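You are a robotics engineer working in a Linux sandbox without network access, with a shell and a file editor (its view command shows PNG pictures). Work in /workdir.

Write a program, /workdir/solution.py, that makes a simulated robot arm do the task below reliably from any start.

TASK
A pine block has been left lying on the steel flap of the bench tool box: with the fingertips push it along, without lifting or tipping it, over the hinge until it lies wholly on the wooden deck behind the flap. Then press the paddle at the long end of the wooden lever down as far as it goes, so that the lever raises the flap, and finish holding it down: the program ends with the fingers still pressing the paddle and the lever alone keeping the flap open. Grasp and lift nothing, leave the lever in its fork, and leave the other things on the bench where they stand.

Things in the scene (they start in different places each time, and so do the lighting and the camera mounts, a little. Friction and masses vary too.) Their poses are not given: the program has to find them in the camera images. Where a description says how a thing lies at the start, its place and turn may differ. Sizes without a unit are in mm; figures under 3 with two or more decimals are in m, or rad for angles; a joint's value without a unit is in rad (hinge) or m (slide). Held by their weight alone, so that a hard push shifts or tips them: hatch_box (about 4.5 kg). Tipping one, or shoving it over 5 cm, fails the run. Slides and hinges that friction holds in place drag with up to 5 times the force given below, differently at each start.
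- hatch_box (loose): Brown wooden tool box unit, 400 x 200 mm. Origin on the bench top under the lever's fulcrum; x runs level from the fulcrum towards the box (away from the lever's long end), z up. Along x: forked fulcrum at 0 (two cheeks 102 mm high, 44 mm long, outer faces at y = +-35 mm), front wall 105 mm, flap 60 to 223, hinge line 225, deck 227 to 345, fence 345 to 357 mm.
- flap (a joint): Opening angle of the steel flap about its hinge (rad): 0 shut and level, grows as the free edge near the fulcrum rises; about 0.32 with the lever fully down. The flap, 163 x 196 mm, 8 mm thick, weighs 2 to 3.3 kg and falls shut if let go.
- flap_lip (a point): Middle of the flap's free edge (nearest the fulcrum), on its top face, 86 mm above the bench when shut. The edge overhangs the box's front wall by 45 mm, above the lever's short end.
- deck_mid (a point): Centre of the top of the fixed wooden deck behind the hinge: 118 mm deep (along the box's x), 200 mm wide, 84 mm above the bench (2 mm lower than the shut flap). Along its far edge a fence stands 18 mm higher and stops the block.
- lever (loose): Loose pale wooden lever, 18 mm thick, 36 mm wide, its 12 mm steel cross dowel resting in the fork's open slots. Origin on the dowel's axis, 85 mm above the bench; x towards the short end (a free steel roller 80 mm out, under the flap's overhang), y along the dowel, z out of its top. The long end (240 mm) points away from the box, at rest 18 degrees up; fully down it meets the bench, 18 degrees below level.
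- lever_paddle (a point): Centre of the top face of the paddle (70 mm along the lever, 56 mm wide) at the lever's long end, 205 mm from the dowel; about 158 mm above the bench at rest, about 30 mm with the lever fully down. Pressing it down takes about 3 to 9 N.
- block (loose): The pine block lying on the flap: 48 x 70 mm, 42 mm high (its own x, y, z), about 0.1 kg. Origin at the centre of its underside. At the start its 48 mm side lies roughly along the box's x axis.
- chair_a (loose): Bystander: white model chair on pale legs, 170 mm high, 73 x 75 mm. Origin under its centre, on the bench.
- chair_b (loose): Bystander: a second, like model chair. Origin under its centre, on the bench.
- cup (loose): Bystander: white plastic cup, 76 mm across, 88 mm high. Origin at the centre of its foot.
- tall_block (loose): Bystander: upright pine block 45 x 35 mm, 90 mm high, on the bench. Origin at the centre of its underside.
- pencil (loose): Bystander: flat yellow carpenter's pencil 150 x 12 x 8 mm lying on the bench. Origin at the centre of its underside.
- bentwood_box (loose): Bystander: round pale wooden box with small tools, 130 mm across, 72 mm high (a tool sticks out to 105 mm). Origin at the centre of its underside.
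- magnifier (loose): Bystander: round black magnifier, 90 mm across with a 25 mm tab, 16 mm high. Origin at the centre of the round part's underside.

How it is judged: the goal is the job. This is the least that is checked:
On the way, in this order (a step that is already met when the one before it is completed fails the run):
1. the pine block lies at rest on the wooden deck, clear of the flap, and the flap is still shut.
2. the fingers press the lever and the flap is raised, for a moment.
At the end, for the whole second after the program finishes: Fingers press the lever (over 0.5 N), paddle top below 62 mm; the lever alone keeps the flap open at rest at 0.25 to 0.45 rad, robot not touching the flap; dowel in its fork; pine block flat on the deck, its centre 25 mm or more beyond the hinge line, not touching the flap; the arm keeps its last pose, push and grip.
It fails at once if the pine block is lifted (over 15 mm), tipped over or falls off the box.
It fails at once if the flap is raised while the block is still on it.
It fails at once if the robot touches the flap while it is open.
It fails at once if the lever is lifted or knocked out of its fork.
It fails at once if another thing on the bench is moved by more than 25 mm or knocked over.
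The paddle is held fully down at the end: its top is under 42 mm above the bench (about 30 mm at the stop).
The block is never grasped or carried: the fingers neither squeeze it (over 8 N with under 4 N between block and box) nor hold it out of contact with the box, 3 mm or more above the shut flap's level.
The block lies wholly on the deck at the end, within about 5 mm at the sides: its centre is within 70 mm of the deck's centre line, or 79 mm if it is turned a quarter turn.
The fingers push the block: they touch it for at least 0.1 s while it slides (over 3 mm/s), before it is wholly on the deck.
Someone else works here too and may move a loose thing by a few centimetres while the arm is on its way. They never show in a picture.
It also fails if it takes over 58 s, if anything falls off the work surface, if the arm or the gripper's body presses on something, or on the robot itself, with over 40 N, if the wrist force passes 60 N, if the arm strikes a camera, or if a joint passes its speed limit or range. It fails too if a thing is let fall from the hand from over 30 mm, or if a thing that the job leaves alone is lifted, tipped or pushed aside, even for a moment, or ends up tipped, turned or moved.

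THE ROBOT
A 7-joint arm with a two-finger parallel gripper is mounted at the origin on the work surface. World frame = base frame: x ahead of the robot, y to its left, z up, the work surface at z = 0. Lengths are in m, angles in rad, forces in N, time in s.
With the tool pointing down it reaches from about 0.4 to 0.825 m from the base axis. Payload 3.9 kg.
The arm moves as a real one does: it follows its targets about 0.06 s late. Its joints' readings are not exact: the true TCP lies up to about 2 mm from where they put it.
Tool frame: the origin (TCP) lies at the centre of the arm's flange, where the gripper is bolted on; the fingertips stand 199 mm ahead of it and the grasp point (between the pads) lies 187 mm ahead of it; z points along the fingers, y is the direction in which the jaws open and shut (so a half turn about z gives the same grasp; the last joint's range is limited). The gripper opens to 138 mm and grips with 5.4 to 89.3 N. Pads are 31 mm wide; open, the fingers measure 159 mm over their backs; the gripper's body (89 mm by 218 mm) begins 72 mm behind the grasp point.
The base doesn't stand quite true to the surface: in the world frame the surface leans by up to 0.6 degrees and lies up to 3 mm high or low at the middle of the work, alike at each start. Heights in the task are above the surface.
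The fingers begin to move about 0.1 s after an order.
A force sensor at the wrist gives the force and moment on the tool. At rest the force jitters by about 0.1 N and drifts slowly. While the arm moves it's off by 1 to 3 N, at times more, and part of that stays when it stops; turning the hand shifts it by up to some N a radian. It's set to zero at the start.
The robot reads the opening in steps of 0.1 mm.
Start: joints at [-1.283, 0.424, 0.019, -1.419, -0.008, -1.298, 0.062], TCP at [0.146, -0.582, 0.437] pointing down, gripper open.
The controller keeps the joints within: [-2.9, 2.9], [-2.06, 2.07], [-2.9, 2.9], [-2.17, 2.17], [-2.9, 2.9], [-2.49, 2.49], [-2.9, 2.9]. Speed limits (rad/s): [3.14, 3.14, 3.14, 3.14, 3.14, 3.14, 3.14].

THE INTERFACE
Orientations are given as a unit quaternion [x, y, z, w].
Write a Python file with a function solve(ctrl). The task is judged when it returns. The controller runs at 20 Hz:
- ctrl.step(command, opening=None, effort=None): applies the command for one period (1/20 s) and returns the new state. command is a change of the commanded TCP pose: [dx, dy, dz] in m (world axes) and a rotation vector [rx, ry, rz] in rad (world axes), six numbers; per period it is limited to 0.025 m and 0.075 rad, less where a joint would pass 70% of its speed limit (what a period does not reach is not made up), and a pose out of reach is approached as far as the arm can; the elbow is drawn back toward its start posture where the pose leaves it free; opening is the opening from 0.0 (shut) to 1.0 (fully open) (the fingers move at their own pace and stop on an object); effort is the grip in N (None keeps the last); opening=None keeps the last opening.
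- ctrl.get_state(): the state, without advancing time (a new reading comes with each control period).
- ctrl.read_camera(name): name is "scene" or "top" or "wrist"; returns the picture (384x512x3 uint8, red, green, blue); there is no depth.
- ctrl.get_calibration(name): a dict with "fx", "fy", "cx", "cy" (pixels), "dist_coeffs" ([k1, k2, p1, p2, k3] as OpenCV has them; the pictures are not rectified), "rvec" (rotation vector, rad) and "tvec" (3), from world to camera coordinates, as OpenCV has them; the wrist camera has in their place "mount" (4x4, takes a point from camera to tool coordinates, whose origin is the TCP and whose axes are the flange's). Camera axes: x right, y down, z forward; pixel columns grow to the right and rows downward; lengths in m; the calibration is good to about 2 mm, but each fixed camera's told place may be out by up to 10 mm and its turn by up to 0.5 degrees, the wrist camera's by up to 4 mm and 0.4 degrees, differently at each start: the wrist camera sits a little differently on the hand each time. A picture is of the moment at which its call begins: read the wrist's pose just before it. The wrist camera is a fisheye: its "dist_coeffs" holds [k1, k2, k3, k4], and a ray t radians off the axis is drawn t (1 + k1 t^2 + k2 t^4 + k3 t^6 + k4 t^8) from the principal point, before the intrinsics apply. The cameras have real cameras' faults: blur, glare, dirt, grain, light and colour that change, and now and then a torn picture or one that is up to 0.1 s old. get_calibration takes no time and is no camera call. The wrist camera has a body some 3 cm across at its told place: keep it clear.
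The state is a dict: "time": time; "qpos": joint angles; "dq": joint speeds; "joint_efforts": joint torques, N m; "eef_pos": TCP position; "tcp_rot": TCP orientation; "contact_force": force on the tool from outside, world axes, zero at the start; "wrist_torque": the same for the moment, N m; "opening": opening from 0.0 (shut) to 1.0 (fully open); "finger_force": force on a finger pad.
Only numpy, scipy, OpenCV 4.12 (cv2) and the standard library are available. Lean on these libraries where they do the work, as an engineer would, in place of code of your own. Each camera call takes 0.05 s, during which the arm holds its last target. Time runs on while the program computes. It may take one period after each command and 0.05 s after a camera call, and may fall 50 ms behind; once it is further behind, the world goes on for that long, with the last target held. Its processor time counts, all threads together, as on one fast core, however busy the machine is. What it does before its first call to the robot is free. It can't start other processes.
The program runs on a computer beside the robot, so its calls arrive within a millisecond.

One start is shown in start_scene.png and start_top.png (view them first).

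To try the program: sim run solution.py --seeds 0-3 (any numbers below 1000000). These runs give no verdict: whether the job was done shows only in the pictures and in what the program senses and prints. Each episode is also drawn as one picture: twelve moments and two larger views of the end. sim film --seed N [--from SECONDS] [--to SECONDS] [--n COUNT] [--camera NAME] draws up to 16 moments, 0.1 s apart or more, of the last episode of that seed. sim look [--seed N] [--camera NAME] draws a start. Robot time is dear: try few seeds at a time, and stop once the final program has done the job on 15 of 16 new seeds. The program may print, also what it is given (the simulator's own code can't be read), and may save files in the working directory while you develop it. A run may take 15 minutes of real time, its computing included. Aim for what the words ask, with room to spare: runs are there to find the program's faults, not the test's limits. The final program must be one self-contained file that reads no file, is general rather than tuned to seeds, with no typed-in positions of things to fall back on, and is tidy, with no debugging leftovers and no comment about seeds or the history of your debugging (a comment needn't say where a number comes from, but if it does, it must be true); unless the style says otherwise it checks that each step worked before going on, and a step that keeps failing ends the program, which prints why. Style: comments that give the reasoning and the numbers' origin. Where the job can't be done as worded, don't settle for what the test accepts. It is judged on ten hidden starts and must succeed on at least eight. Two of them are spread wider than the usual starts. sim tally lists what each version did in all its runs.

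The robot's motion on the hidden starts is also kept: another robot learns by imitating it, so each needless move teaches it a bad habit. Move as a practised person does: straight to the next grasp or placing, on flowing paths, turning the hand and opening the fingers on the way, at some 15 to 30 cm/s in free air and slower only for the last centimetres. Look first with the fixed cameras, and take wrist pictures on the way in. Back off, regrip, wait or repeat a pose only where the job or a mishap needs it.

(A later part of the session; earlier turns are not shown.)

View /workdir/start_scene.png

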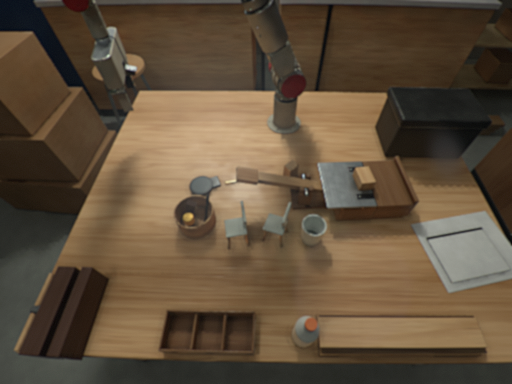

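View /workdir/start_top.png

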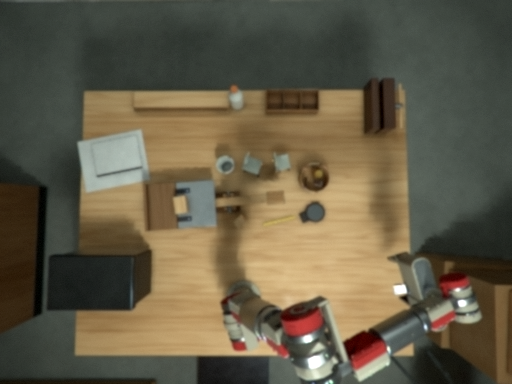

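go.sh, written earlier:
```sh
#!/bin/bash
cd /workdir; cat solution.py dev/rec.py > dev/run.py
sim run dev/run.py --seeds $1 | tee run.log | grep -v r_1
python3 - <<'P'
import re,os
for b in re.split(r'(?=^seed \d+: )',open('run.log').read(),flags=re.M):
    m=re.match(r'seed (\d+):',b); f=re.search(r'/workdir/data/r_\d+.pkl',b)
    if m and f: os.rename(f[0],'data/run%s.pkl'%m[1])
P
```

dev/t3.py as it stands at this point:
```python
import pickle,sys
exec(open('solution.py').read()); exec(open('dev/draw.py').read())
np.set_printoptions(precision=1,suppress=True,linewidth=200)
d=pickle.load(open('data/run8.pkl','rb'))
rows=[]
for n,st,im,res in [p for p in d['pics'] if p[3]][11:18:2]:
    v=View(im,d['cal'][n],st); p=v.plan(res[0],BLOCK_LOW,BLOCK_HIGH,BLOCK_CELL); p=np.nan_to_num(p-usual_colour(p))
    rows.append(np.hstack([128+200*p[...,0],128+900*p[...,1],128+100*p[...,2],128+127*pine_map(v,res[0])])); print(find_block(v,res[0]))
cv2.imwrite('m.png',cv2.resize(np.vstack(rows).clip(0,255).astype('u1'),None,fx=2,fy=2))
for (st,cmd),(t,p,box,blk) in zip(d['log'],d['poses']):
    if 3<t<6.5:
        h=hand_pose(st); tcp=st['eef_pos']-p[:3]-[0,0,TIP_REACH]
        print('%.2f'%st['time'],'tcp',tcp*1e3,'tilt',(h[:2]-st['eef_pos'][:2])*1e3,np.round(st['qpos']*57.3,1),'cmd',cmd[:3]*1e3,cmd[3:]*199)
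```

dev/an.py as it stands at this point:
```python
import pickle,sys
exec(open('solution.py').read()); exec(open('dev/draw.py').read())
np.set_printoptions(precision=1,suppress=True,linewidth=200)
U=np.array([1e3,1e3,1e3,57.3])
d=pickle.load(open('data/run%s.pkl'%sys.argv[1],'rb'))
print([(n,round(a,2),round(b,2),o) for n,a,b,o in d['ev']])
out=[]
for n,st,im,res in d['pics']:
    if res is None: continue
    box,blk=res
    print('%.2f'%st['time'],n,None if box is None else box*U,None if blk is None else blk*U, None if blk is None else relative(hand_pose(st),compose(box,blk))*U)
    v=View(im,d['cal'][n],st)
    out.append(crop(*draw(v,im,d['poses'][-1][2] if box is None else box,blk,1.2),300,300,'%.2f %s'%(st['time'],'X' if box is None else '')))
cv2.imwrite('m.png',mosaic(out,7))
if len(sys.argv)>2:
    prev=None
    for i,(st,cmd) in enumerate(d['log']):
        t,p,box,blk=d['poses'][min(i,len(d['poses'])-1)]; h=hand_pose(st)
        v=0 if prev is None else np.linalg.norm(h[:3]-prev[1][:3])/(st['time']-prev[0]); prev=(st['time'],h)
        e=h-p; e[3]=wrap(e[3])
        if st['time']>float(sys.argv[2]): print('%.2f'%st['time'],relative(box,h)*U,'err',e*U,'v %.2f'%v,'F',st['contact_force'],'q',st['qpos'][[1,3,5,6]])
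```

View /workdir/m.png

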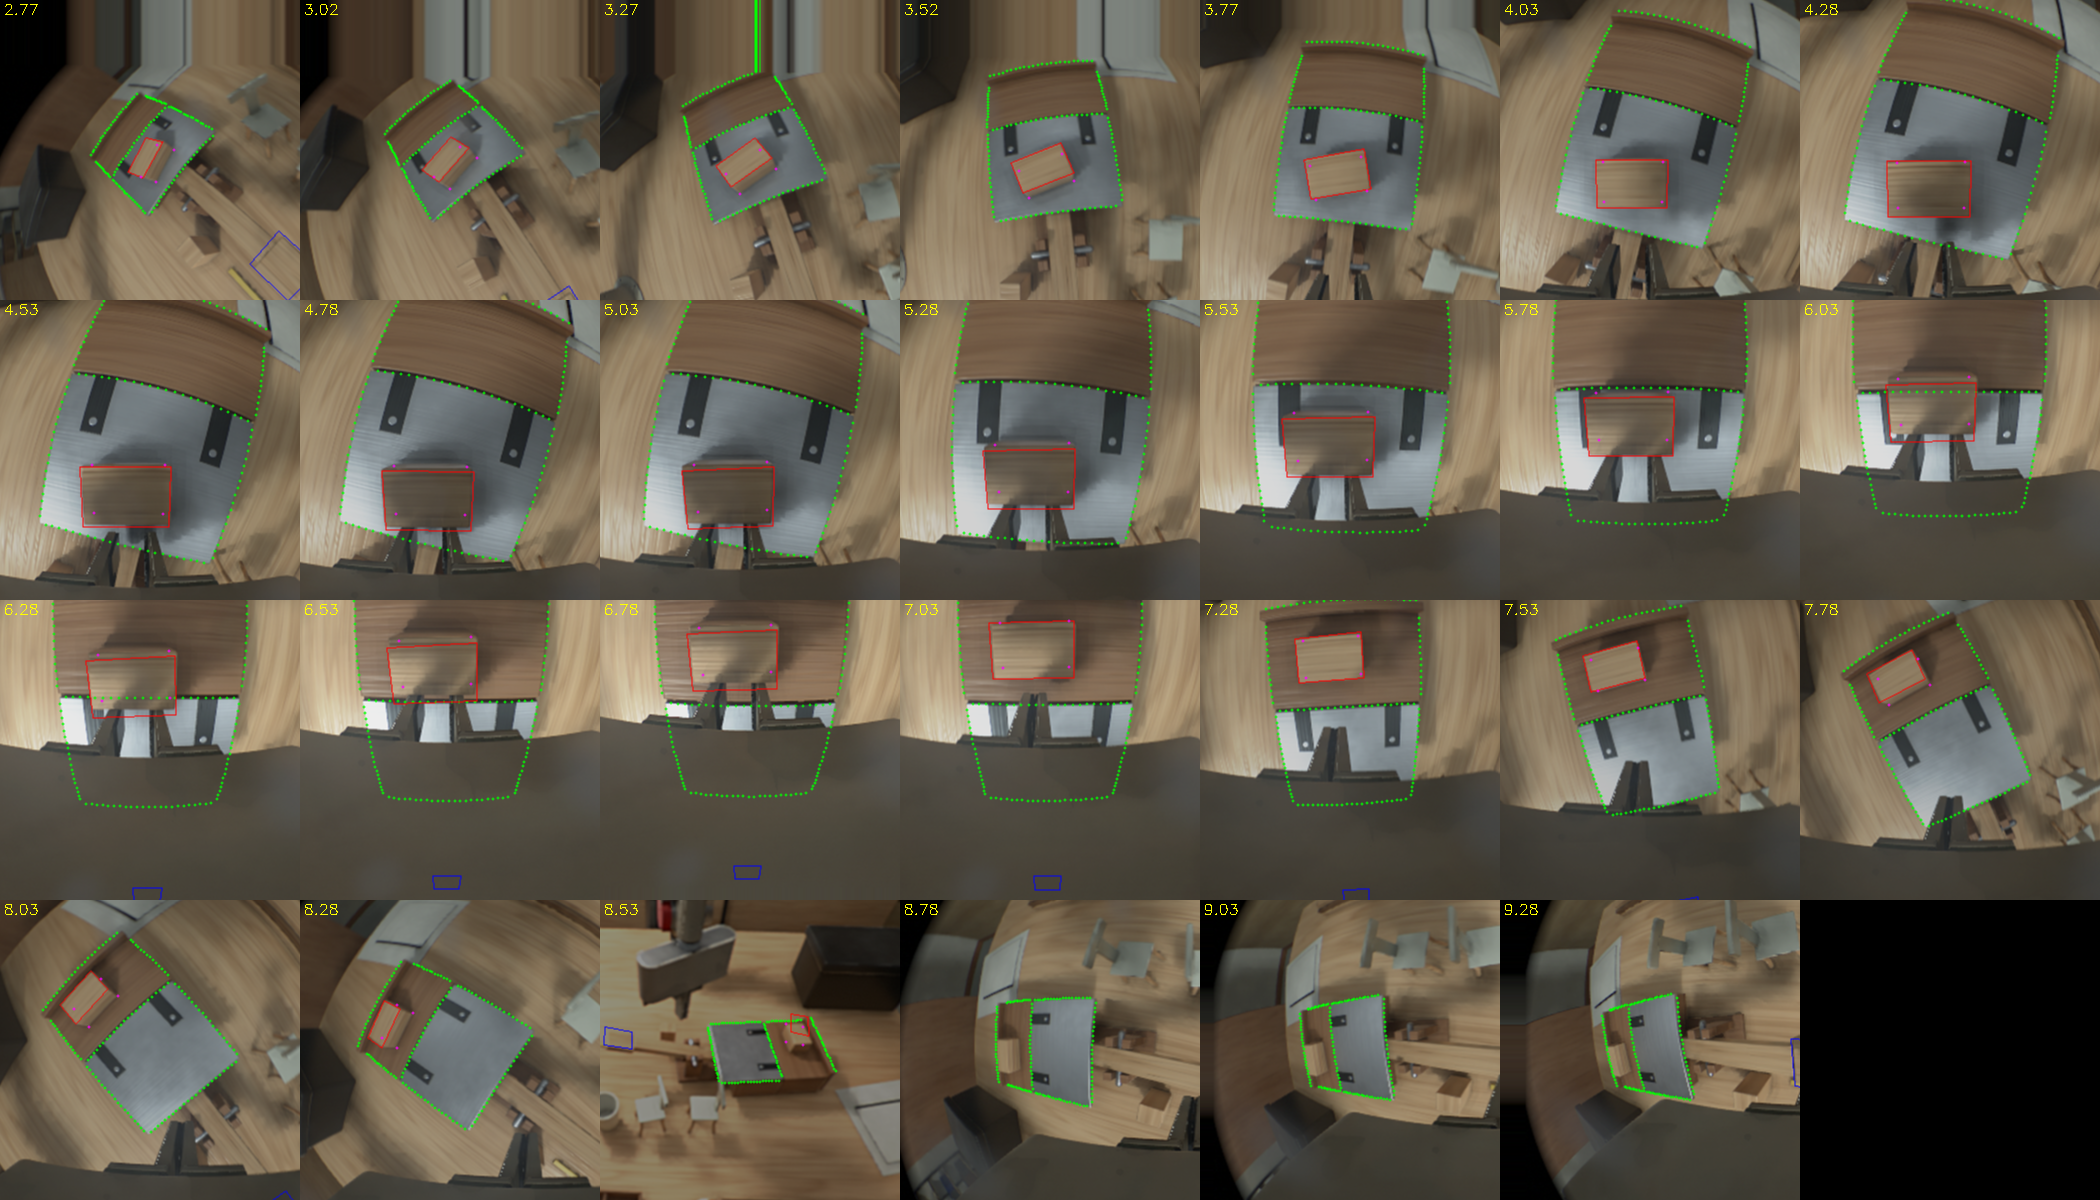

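```bash
cd /workdir; for s in 1 9 11 17 5; do dev/go.sh $s; done
cat > dev/sm.py <<'E'
import pickle,sys
exec(open('solution.py').read()); exec(open('dev/draw.py').read())
np.set_printoptions(precision=0,suppress=True,linewidth=220)
U=np.array([1e3,1e3,1e3,57.3]); out=[]
for sd in sys.argv[1:]:
    d=pickle.load(open('data/run%s.pkl'%sd,'rb')); ev=d['ev']
    print('==',sd,[(n[:5],round(b,1),bool(o)) for n,a,b,o in ev])
    P=[p for p in d['pics'] if p[3] is not None]
    t1=ev[0][2] if ev else 99; t2=ev[1][2] if len(ev)>1 else 99
    p0=d['poses'][0]; pa=[p for p in d['poses'] if p[0]<=t1][-1]; pe=d['poses'][-1]
    print('  box',p0[2]*U,pa[2]*U,pe[2]*U,' block',p0[3]*U,pa[3]*U,pe[3]*U)
    print('  miss box',[round(p[1]['time'],1) for p in P if p[3][0] is None],'miss block',[round(p[1]['time'],1) for p in P if p[3][1] is None],'scene',[p[3][1]*U for p in P if p[0]=='scene' and p[3][1] is not None])
    offs=[relative(hand_pose(p[1]),compose(*p[3]))[[0,1,3]]*U[[0,1,3]] for p in P if p[3][1] is not None and t1<p[1]['time']<t2]
    print('  push offs',' '.join('%.0f/%.0f/%.0f'%(o[0],o[1],wrap(o[2],90)) for o in offs))
    L=d['log']; q=np.array([l[0]['qpos'] for l in L]); T=np.array([l[0]['time'] for l in L]); F=np.array([l[0]['contact_force'] for l in L])
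    H=np.array([relative(p[2],hand_pose(l[0])) for l,p in zip(L,d['poses'])]); m=(T[:len(H)]>t1)&(T[:len(H)]<t2)
    tilt=max(np.degrees(np.arccos(-Rotation.from_quat(l[0]['tcp_rot']).as_matrix()[2,2])) for l in L[20:])
    E=max(np.linalg.norm(hand_pose(l[0])[:3]-p[1][:3]) for l,p in zip(L,d['poses']))
    print('  end hand',H[-1]*U,'world z %.1f'%(hand_pose(L[-1][0])[2]*1e3),'Fz end',F[-9::4,2],'Fmax %.1f'%np.abs(F).max(),'push z',H[m,2].min().round(4) if m.any() else 0,'q4 %.2f q7 %.2f tilt %.1f err %.0f'%(q[:,3].min(),q[:,6].min(),tilt,E*1e3))
    pick=[min(P,key=lambda p:abs(p[1]['time']-t)) for t in (t1-.7,t1+.1,(t1+t2)/2,t2,t2+.6)]
    for n,st,im,(box,blk) in pick:
        out.append(crop(*draw(View(im,d['cal'][n],st),im,pe[2] if box is None else box,blk,1.1),280,260,'%s %.2f'%(sd,st['time'])))
    n,st,im,_=d['pics'][-3]; v=View(im,d['cal'][n],st); c=v.project(apply(matrix(pe[2]),np.array([[.04,0,.08]])))[0]
    im=(im*min(3,120/im[100:300,150:400].mean())).clip(0,255).astype('u1')
    out.append(crop(cv2.resize(im[...,::-1],None,fx=2,fy=2,interpolation=cv2.INTER_CUBIC),c*2,560,260))
cv2.imwrite('m.png',np.vstack([np.hstack(out[i:i+6]) for i in range(0,len(out),6)]))
E
python3 dev/sm.py 8 1 9 11 17 5
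```

View /workdir/m.png

```text
seed 1: ran (13.14 s, 0.14 s of it while the program computed)
  peaks (forces smoothed over 0.04 s; joint_speed as a share of its limit): {'wrist_N': 16.28, 'joint_speed': 0.35}
  printed:
    done 0.34
seed 1 drawn, picture: /workdir/pics/film_25_1.png
1 run
seed 9: ran (14.3 s, 0.15 s of it while the program computed)
  peaks (forces smoothed over 0.04 s; joint_speed as a share of its limit): {'wrist_N': 15.6, 'joint_speed': 0.39}
  printed:
    done 0.32
seed 9 drawn, picture: /workdir/pics/film_26_9.png
1 run
seed 11: ran (13.24 s, 0.14 s of it while the program computed)
  peaks (forces smoothed over 0.04 s; joint_speed as a share of its limit): {'wrist_N': 14.07, 'joint_speed': 0.26}
  printed:
    done 0.3
seed 11 drawn, picture: /workdir/pics/film_27_11.png
1 run
seed 17: ran (13.57 s, 0.17 s of it while the program computed)
  peaks (forces smoothed over 0.04 s; joint_speed as a share of its limit): {'wrist_N': 16.29, 'joint_speed': 0.48}
  printed:
    done 0.3
seed 17 drawn, picture: /workdir/pics/film_28_17.png
1 run
seed 5: ran (12.62 s, 0.17 s of it while the program computed)
  peaks (forces smoothed over 0.04 s; joint_speed as a share of its limit): {'wrist_N': 14.42, 'joint_speed': 0.31}
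  printed:
    done 0.32
seed 5 drawn, picture: /workdir/pics/film_29_5.png
1 run
== 8 [('appro', 4.5, True), ('shove', 6.7, True), ('go_to', 9.4, True), ('press', 12.1, True)]
  box [485.  15.  -0.  96.] [478.  18.   5.  95.] [480.  17.   5.  95.]  block [122.  12.  85.  14.] [119.  11.  85.  14.] [289.  17.  85.   1.]
  miss box [] miss block [8.8, 9.0, 9.3] scene [array([301.,  47.,  85., -18.])]
  push offs 50/3/-1 37/-1/-1 35/-0/2 35/0/1 37/0/1 38/2/1 32/3/1 33/2/3 32/1/2
  end hand [-193.    1.   30.  -90.] world z 35.1 Fz end [9. 9. 8.] Fmax 17.0 push z 0.0982 q4 -1.99 q7 -1.54 tilt 0.7 err 24
== 1 [('appro', 4.2, True), ('shove', 5.7, True), ('go_to', 8.4, True), ('press', 11.2, True)]
  box [512. -35.   0.  99.] [512. -53.   5.  99.] [513. -36.   5.  99.]  block [245. -39.  85. -16.] [247. -42.  85. -16.] [278. -42.  85.  10.]
  miss box [] miss block [2.2, 2.5, 7.7, 8.0, 8.2] scene [array([289., -29.,  85.,  34.])]
  push offs 49/-2/-0 46/-1/-0 36/1/-0 35/2/-1 36/1/-1 36/-2/1
  end hand [-195.    1.   31.  -90.] world z 36.2 Fz end [10. 11.  9.] Fmax 16.0 push z 0.0973 q4 -1.88 q7 -1.39 tilt 0.6 err 24
== 9 [('appro', 5.0, True), ('shove', 6.9, True), ('go_to', 9.7, True), ('press', 12.4, True)]
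  box [475. -12.   0.  96.] [474. -15.   5.  95.] [475. -19.   7.  95.]  block [185. -57.  85.  68.] [179. -52.  85.  68.] [294. -28.  85.  98.]
  miss box [3.3] miss block [2.3, 2.5, 3.3, 8.6, 8.8, 9.1, 9.3, 9.6] scene []
  push offs 61/1/-0 56/-1/-0 50/3/-1 52/2/-1 51/3/-1 50/6/0 51/5/-1 51/5/-1
  end hand [-191.    0.   28.  -90.] world z 34.9 Fz end [8. 8. 7.] Fmax 15.5 push z 0.0992 q4 -2.01 q7 -1.49 tilt 0.9 err 38
== 11 [('appro', 3.9, True), ('shove', 6.1, True), ('go_to', 8.7, True), ('press', 11.3, True)]
  box [534. -62.   0.  76.] [543. -64.   2.  75.] [539. -65.   2.  75.]  block [116.  11.  85. -95.] [115.  11.  85. -95.] [282.   8.  85. -87.]
  miss box [] miss block [8.1, 8.3, 8.6] scene [array([283.,  11.,  85., -91.])]
  push offs 57/-2/-0 46/3/-0 45/3/-0 46/2/1 47/2/2 46/1/1 47/2/3 47/2/1 47/1/-2
  end hand [-191.    0.   32.  -90.] world z 34.3 Fz end [8. 7. 6.] Fmax 14.0 push z 0.0997 q4 -1.83 q7 -1.10 tilt 0.8 err 25
== 17 [('appro', 4.5, True), ('shove', 6.2, True), ('go_to', 8.9, True), ('press', 11.7, True)]
  box [427. -89.  -0.  85.] [427. -90.   6.  84.] [434. -95.   7.  84.]  block [174.  15.  85.  23.] [175.  10.  85.  25.] [319.  31.  85.   1.]
  miss box [] miss block [8.4, 8.6, 8.9] scene [array([299.,  60.,  85.,  -3.])]
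  push offs 53/-0/-0 41/2/-0 40/2/1 41/1/1 41/2/1 40/2/-2 40/2/-3
  end hand [-192.    1.   29.  -90.] world z 35.4 Fz end [8. 8. 7.] Fmax 16.3 push z 0.0988 q4 -2.07 q7 -1.71 tilt 0.6 err 24
== 5 [('appro', 4.3, True), ('shove', 6.1, True), ('go_to', 8.7, True), ('press', 10.7, True)]
  box [614.   1.   0.  83.] [616.   6.   2.  82.] [619.   2.   3.  82.]  block [162.  -5.  85. -25.] [162.  -7.  85. -20.] [320. -14.  85.   1.]
  miss box [] miss block [8.1, 8.4, 8.6] scene [array([302.,  -1.,  85.,  -1.])]
  push offs 52/-2/-0 42/2/-0 41/3/-0 40/1/1 40/3/0 41/-2/0 40/1/-1
  end hand [-194.    1.   31.  -90.] world z 34.3 Fz end [11. 13. 14.] Fmax 14.1 push z 0.0972 q4 -1.59 q7 -0.90 tilt 0.7 err 26
```

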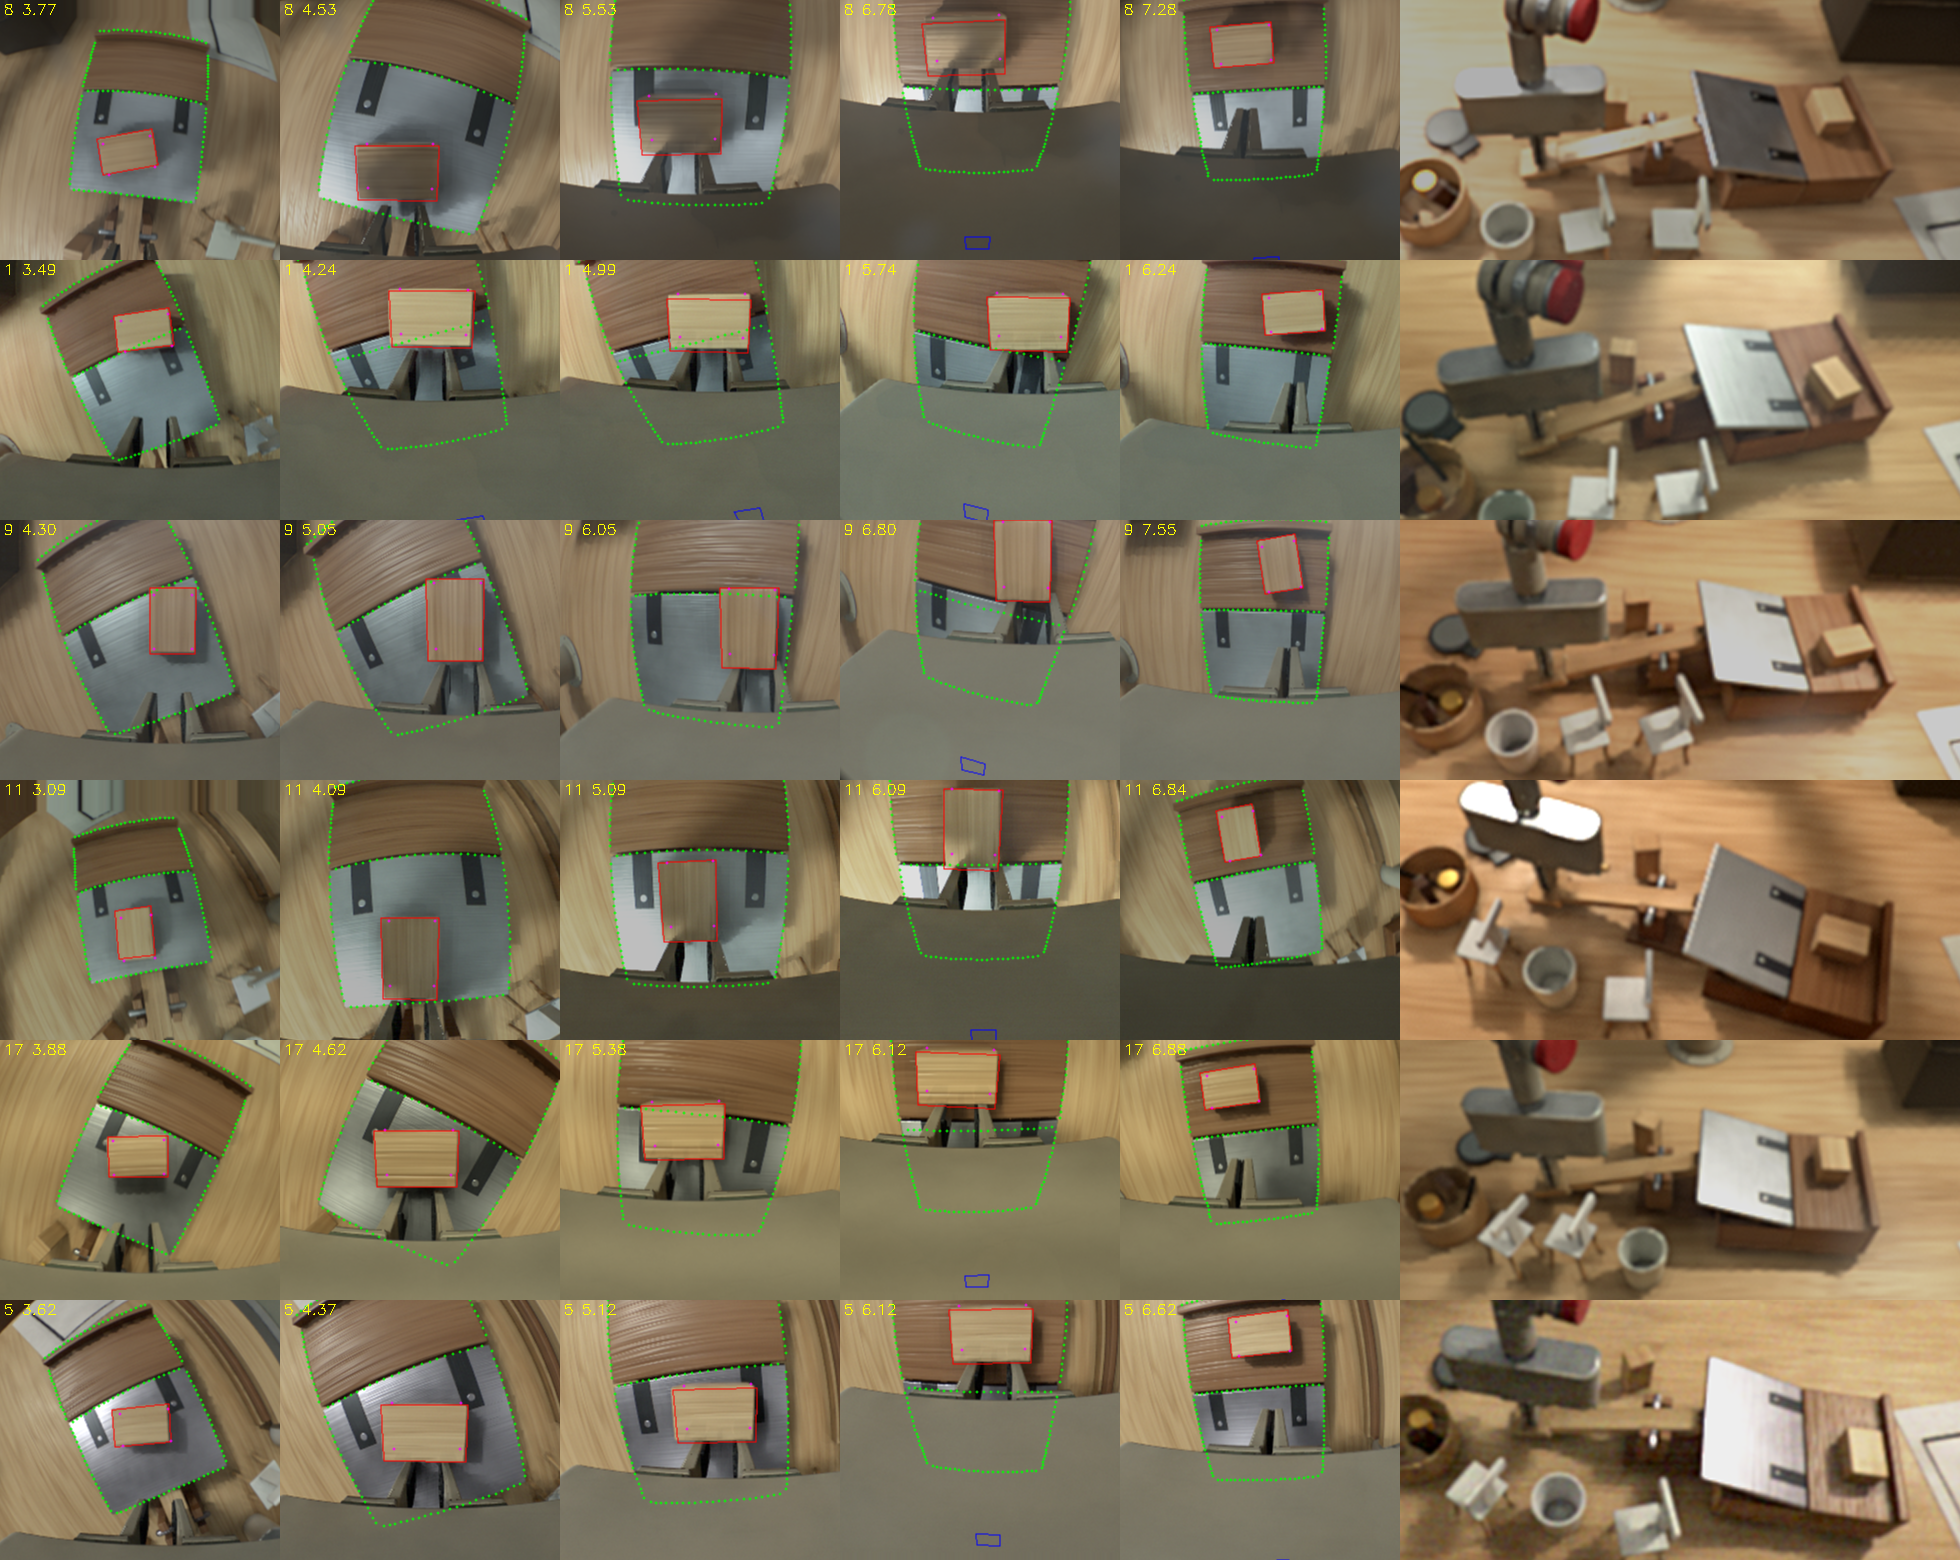

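```bash
cd /workdir; cat > dev/t4.py <<'E'
import pickle,sys
exec(open('solution.py').read()); exec(open('dev/draw.py').read())
rows=[]
for sd,t in ((1,4.24),(17,6.12),(9,6.8),(17,7.9),(8,8.53),(9,8.6),(17,8.2),(9,3.3)):
    d=pickle.load(open('data/run%d.pkl'%sd,'rb'))
    P=[p for p in d['pics'] if p[3] is not None]
    n,st,im,res=min(P,key=lambda p:abs(p[1]['time']-t)-(.4 if p[0]=='scene' and t>8 else 0))
    box=res[0] if res[0] is not None else d['poses'][-1][2]
    v=View(im,d['cal'][n],st); p=v.plan(box,BLOCK_LOW,BLOCK_HIGH,BLOCK_CELL); p=np.nan_to_num(p-usual_colour(p))
    rows.append(np.hstack([128+200*p[...,0],128+900*p[...,1],128+900*(p[...,1]-.06*p[...,2]),128+100*p[...,2],128+127*pine_map(v,box)]))
cv2.imwrite('m.png',cv2.resize(np.vstack(rows).clip(0,255).astype('u1'),None,fx=1.5,fy=1.5))
E
python3 dev/t4.py
cat > dev/df.py <<'E'
import pickle,sys,cv2,numpy as np
out=[]
for sd in sys.argv[1:]:
    d=pickle.load(open('data/run%s.pkl'%sd,'rb')); S=[p[2] for p in d['pics'] if p[0]=='scene']
    a,b=[cv2.cvtColor(x,cv2.COLOR_RGB2GRAY)[110:320,130:470].astype('f4') for x in (S[0],S[-1])]
    a*=130/np.median(a); b*=130/np.median(b)
    o=cv2.resize(np.dstack([a,a,b]).clip(0,255).astype('u1'),None,fx=1.45,fy=1.45,interpolation=cv2.INTER_CUBIC); cv2.putText(o,sd,(3,20),0,.7,(0,255,255),2); out.append(o)
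out+=[out[0]*0]*(-len(out)%4)
cv2.imwrite('m2.png',np.vstack([np.hstack(out[i:i+4]) for i in range(0,len(out),4)]))
E
python3 dev/df.py 8 1 9 11 17 5; cp m.png m3.png; python3 dev/an.py 9 2 | head -75
```

View /workdir/m3.png

View /workdir/m2.png

```text
[('approach', 0.25, 5.0, True), ('shove', 5.0, 6.9, np.True_), ('go_to_paddle', 6.9, 9.65, True), ('press', 9.65, 12.4, np.True_)]
2.30 wrist [476.5 -12.7   0.   95.1] None None
2.55 wrist [476.4 -14.2   0.   95.3] None None
2.80 wrist [468.7  -0.1   0.   97.7] [234.5  20.5  85.  -22. ] [ 159.3  273.8 -140.3   33. ]
3.05 wrist [475.1 -18.8   3.6  95.2] [245.9  12.5  85.   -1. ] [ 165.7  148.2 -124.4   38.8]
3.30 wrist None None None
3.55 wrist [472.6 -14.2   4.9  94.7] [176.7 -53.4  85.   65. ] [ 55.7 -69.5 -68.3  80.2]
3.80 wrist [472.5 -14.2   4.4  94.7] [176.7 -53.6  85.   67. ] [ 35.2 -76.7 -58.2  74.9]
4.05 wrist [471.7 -15.3   5.1  94.2] [179.1 -54.8  85.   67. ] [ 55.9 -47.7 -57.8  79.4]
4.30 wrist [473.3 -15.3   5.5  94.5] [177.2 -52.   85.   68. ] [ 86.2  -7.5 -57.5  89.6]
4.55 wrist [473.7 -15.3   5.5  94.7] [178.8 -51.2  85.   70. ] [ 92.2   5.  -54.8  93.9]
4.80 wrist [473.5 -15.    5.4  94.7] [178.8 -52.6  85.   68. ] [ 73.6   7.7 -32.2  91. ]
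5.05 wrist [473.3 -14.9   5.2  94.7] [178.4 -52.6  85.   68. ] [ 61.2   1.2 -16.6  89.6]
5.30 wrist [473.  -15.2   5.4  94.6] [178.  -52.3  85.   68. ] [ 55.8  -1.4 -14.9  90. ]
5.55 wrist [473.6 -14.8   4.9  94.9] [179.8 -52.5  85.   70. ] [ 50.    2.7 -17.   88.8]
5.80 wrist [474.1 -13.5   5.1  95. ] [187.1 -57.7  85.  -97. ] [ 52.2   1.8 -16.6 -91.3]
6.05 wrist [488.1 -10.7   5.2  99.2] [194.1 -57.3  85.  -87. ] [ 51.3   2.9 -16.6 -91. ]
6.30 wrist [472.6 -11.    5.3  95. ] [217.5 -50.3  85.  -70. ] [ 50.5   5.7 -16.5 -89.6]
6.55 wrist [474.2 -23.6   6.7  95. ] [264.  -42.6  85.  -70. ] [ 50.6   5.1 -14.9 -90.6]
6.80 wrist [474.4 -24.4   6.9  95. ] [293.8 -35.2  85.  -78. ] [ 50.9   4.8 -14.9 -90.9]
7.05 wrist [473.8 -25.4   6.6  94.9] [301.9 -31.2  85.  -78. ] [ 53.    7.  -17.9 -88.4]
7.30 wrist [471.2 -12.5   4.5  94.7] [290.5 -31.5  85.  -78. ] [ 81.8   2.3 -47.8 -86.7]
7.55 wrist [472.2 -11.8   4.   94.9] [288.9 -31.8  85.  -80. ] [102.9   7.8 -97.8 -82. ]
7.80 wrist [473.1 -13.3   5.   94.8] [289.9 -32.3  85.  -82. ] [ 141.7   32.1 -123.7  -70.9]
8.05 wrist [473.9 -14.8   6.5  94.6] [293.7 -19.2  85.   14. ] [ 176.5   95.4 -132.6   39. ]
8.30 wrist [474.4 -16.3   6.8  94.5] [317.1 -27.9  85.  -82. ] [ 212.4  164.2 -135.7  -43.8]
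8.55 wrist [475.3 -17.7   7.6  94.5] None None
8.80 scene [472.  -10.1   6.8  96.2] None None
9.05 wrist [475.4 -19.3   6.8  94.6] None None
9.30 wrist [476.  -18.9   6.8  94.8] None None
9.55 wrist [475.1 -18.7   6.8  94.6] None None
2.05 [-260.2   67.4  235.8  -93.7] err [ -4.7 -11.4   2.1  -2.1] v 0.28 F [ 0.3  0.3 -1.2] q [ 0.2 -1.7 -1.2 -0.5]
2.10 [-248.    60.6  235.5  -91. ] err [ -4.4 -11.5   2.   -2.1] v 0.28 F [ 0.6  0.5 -2.4] q [ 0.2 -1.7 -1.2 -0.5]
2.15 [-235.5   54.2  235.2  -88.3] err [ -4.2 -11.6   2.   -2.1] v 0.28 F [ 0.4  1.  -1.5] q [ 0.2 -1.7 -1.2 -0.5]
2.20 [-223.    48.1  234.8  -85.5] err [ -4.1 -11.7   1.9  -2.2] v 0.28 F [ 0.5  1.2 -1.1] q [ 0.2 -1.7 -1.2 -0.5]
2.25 [-210.4   42.3  234.5  -82.8] err [ -4.  -11.9   1.9  -2.2] v 0.28 F [ 0.6  1.1 -0.2] q [ 0.2 -1.7 -1.2 -0.5]
2.30 [-197.5   36.5  234.   -79.4] err [ -6.  -18.8   1.9  -3.5] v 0.27 F [-0.5 -0.3 -0.8] q [ 0.2 -1.7 -1.2 -0.6]
2.40 [-170.6   28.5  233.4  -74. ] err [ -5.9 -11.3   2.1  -2.1] v 0.28 F [0.8 4.9 0.3] q [ 0.2 -1.7 -1.2 -0.6]
2.45 [-159.9   20.8  232.4  -71.4] err [ -2.4 -13.3   1.6  -2.2] v 0.27 F [ 5.  -0.8 -2.3] q [ 0.2 -1.8 -1.2 -0.6]
2.50 [-147.    17.9  231.9  -68.7] err [ -3.8 -13.7   1.8  -2.2] v 0.26 F [-0.4 -1.5 -1.1] q [ 0.2 -1.8 -1.2 -0.6]
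2.55 [-132.8   14.9  231.1  -66. ] err [ -6.  -20.3   2.2  -3.5] v 0.28 F [-0.4  0.2 -0.8] q [ 0.2 -1.8 -1.2 -0.7]
2.65 [-105.4    7.5  229.6  -60.6] err [ -4.4 -12.8   2.3  -2.3] v 0.28 F [-0.9  3.6  0.9] q [ 0.2 -1.8 -1.2 -0.7]
2.70 [-93.7   1.4 228.1 -58.1] err [ -1.2 -14.3   2.   -2.4] v 0.27 F [ 3.5  0.4 -2.9] q [ 0.2 -1.8 -1.2 -0.7]
2.75 [-80.5  -0.9 227.  -55.4] err [ -1.7 -14.6   2.3  -2.4] v 0.27 F [ 0.1 -0.3 -0.8] q [ 0.2 -1.8 -1.2 -0.7]
2.80 [-67.6  -3.1 225.3 -52.6] err [ -2.5 -21.5   3.2  -3.6] v 0.28 F [ 0.4 -0.2  0.2] q [ 0.2 -1.8 -1.2 -0.7]
2.90 [-39.4  -8.1 221.9 -47.5] err [  3.8 -20.2   3.2  -2.5] v 0.29 F [0.6 3.2 0.9] q [ 0.2 -1.8 -1.2 -0.8]
2.95 [-26.   -7.7 219.6 -45.2] err [  9.  -29.2   3.8  -2.8] v 0.27 F [3.6 2.5 2. ] q [ 0.2 -1.8 -1.2 -0.8]
3.00 [ -9.9   0.  216.5 -42.7] err [  7.6 -35.9   4.   -2.9] v 0.36 F [-0.3 -3.4 -1.9] q [ 0.2 -1.8 -1.2 -0.8]
3.05 [ 19.1   5.3 213.  -39.9] err [  7.4 -36.3   6.5  -3.8] v 0.57 F [-1.8  3.4 -1.6] q [ 0.1 -1.9 -1.1 -0.8]
3.15 [ 65.6   8.3 207.9 -33.9] err [  8.1 -15.7   9.3  -2.4] v 0.47 F [-3.2  9.5  1.2] q [ 0.1 -1.9 -1.1 -0.8]
3.20 [ 69.3   8.9 203.3 -31.1] err [ 12.9 -28.9  10.8  -3.4] v 0.12 F [ 2.8 -1.1  3.4] q [ 0.1 -1.9 -1.1 -0.8]
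3.25 [ 78.6  19.3 195.4 -28.1] err [  6.2 -35.    9.5  -3.8] v 0.32 F [-7.3 -6.5  0.8] q [ 0.1 -1.9 -1.1 -0.9]
3.30 [100.4  23.2 188.5 -25.1] err [  4.8 -29.8  13.2  -4.4] v 0.46 F [-2.8 -2.1  1.6] q [ 0.1 -2.  -1.1 -0.9]
3.40 [136.   23.5 178.3 -18.8] err [ 4.2 -6.2 12.9 -0.7] v 0.37 F [-0.6  7.6 -0.1] q [ 0.1 -2.  -1.  -0.9]
3.45 [135.3  22.7 171.8 -17.7] err [  6.7 -13.   11.9  -1.2] v 0.13 F [ 3.8  0.2 -3.6] q [ 0.2 -2.  -1.  -0.9]
3.50 [135.8  27.7 163.4 -16.9] err [  2.6 -17.5   8.3  -1.5] v 0.20 F [-0.2 -4.6 -4.3] q [ 0.2 -2.  -1.  -0.9]
3.55 [141.4  27.1 154.6 -15.7] err [  1.1 -16.4   8.6  -1.4] v 0.16 F [-3.4 -1.3 -1.4] q [ 0.2 -2.  -1.  -0.9]
3.65 [157.6  26.5 148.5 -13.3] err [-1.4 -0.8  3.2 -0.6] v 0.17 F [-1.7  2.1 -0.8] q [ 0.2 -2.  -1.  -0.9]
3.70 [160.8  26.2 146.9 -11.5] err [-3.4  2.2  2.1 -0.8] v 0.07 F [-0.6  3.6 -3.3] q [ 0.2 -2.  -1.  -0.9]
3.75 [157.5  25.7 144.6  -9.8] err [-4.8 -0.4 -0.8 -1. ] v 0.08 F [-0.1  1.  -4.3] q [ 0.2 -2.  -1.  -1. ]
3.80 [152.5  27.2 143.2  -8. ] err [-6.3 -5.3 -0.9 -1.2] v 0.10 F [-1.2  0.2 -1.5] q [ 0.2 -2.  -1.  -1. ]
3.90 [144.7  23.6 142.6  -7.2] err [-8.2 -5.2 -1.9  1.3] v 0.09 F [-1.5  0.1 -2.8] q [ 0.2 -2.  -1.  -1. ]
3.95 [141.5  19.3 143.2  -8.2] err [-10.8   1.   -0.7   3.1] v 0.11 F [-1.4 -0.9 -1.7] q [ 0.2 -2.  -1.  -1. ]
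4.00 [139.3  12.5 143.4 -10.1] err [-10.6   8.6  -0.9   4.3] v 0.14 F [-0.7  0.8 -1.4] q [ 0.2 -2.  -1.  -1. ]
4.05 [133.6   3.4 143.  -12.9] err [-6.9 11.8 -1.1  4.2] v 0.21 F [ 1.6  4.7 -4.4] q [ 0.2 -2.  -1.  -1. ]
4.15 [109.7  -4.1 143.5 -17.9] err [-2.5 -5.4  0.3  1.2] v 0.25 F [ 0.1 -0.9 -1.6] q [ 0.2 -1.9 -1.  -0.9]
4.20 [101.3  -4.6 142.6 -19. ] err [-5.4 -8.5 -0.9  1.5] v 0.17 F [ 0.6 -3.1 -4.1] q [ 0.2 -1.9 -1.  -0.9]
4.25 [100.8  -8.8 142.2 -21. ] err [-4.3 -4.7 -1.5  0.6] v 0.09 F [-0.7  0.6 -2.7] q [ 0.3 -1.9 -1.  -0.9]
4.30 [ 99.8 -14.1 142.9 -21.6] err [-0.9 -3.4 -0.8  0.6] v 0.12 F [-0.8  0.3 -0.4] q [ 0.3 -1.9 -1.  -0.9]
4.40 [ 94.6 -18.1 143.4 -23.1] err [ 1.6 -6.  -0.4 -0.3] v 0.07 F [-0.6 -0.5 -1.5] q [ 0.3 -1.9 -1.  -0.9]
4.45 [ 92.7 -16.5 143.3 -23.4] err [-1.3 -7.   0.5 -0.3] v 0.05 F [-2.4 -0.4  0.1] q [ 0.3 -1.9 -1.  -0.9]
4.50 [ 92.  -17.4 142.3 -23.7] err [-1.4 -7.7  1.5 -0.4] v 0.03 F [-1.5 -0.2 -0.3] q [ 0.3 -1.9 -1.  -0.9]
4.55 [ 92.5 -18.5 139.9 -23.8] err [-0.7 -9.5  5.1 -0.5] v 0.06 F [-0.9 -1.5  1.1] q [ 0.3 -1.9 -1.  -0.9]
4.65 [ 98.6 -22.9 133.7 -23.5] err [ 1.9 -6.9  7.1 -0.6] v 0.10 F [-0.8  0.4 -0.3] q [ 0.3 -1.9 -1.  -0.9]
4.70 [101.2 -26.1 129.6 -23.3] err [ 3.8 -6.9  8.7 -0.6] v 0.12 F [ 0.1 -1.1  0.3] q [ 0.3 -1.9 -1.  -0.9]
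Traceback (most recent call last):
  File "/workdir/dev/an.py", line 21, in <module>
    if st['time']>float(sys.argv[2]): print('%.2f'%st['time'],relative(box,h)*U,'err',e*U,'v %.2f'%v,'F',st['contact_force'],'q',st['qpos'][[1,3,5,6]])
                                      ~~~~~^^^^^^^^^^^^^^^^^^^^^^^^^^^^^^^^^^^^^^^^^^^^^^^^^^^^^^^^^^^^^^^^^^^^^^^^^^^^^^^^^^^^^^^^^^^^^^^^^^^^^^^^^^^^
BrokenPipeError: [Errno 32] Broken pipe
```

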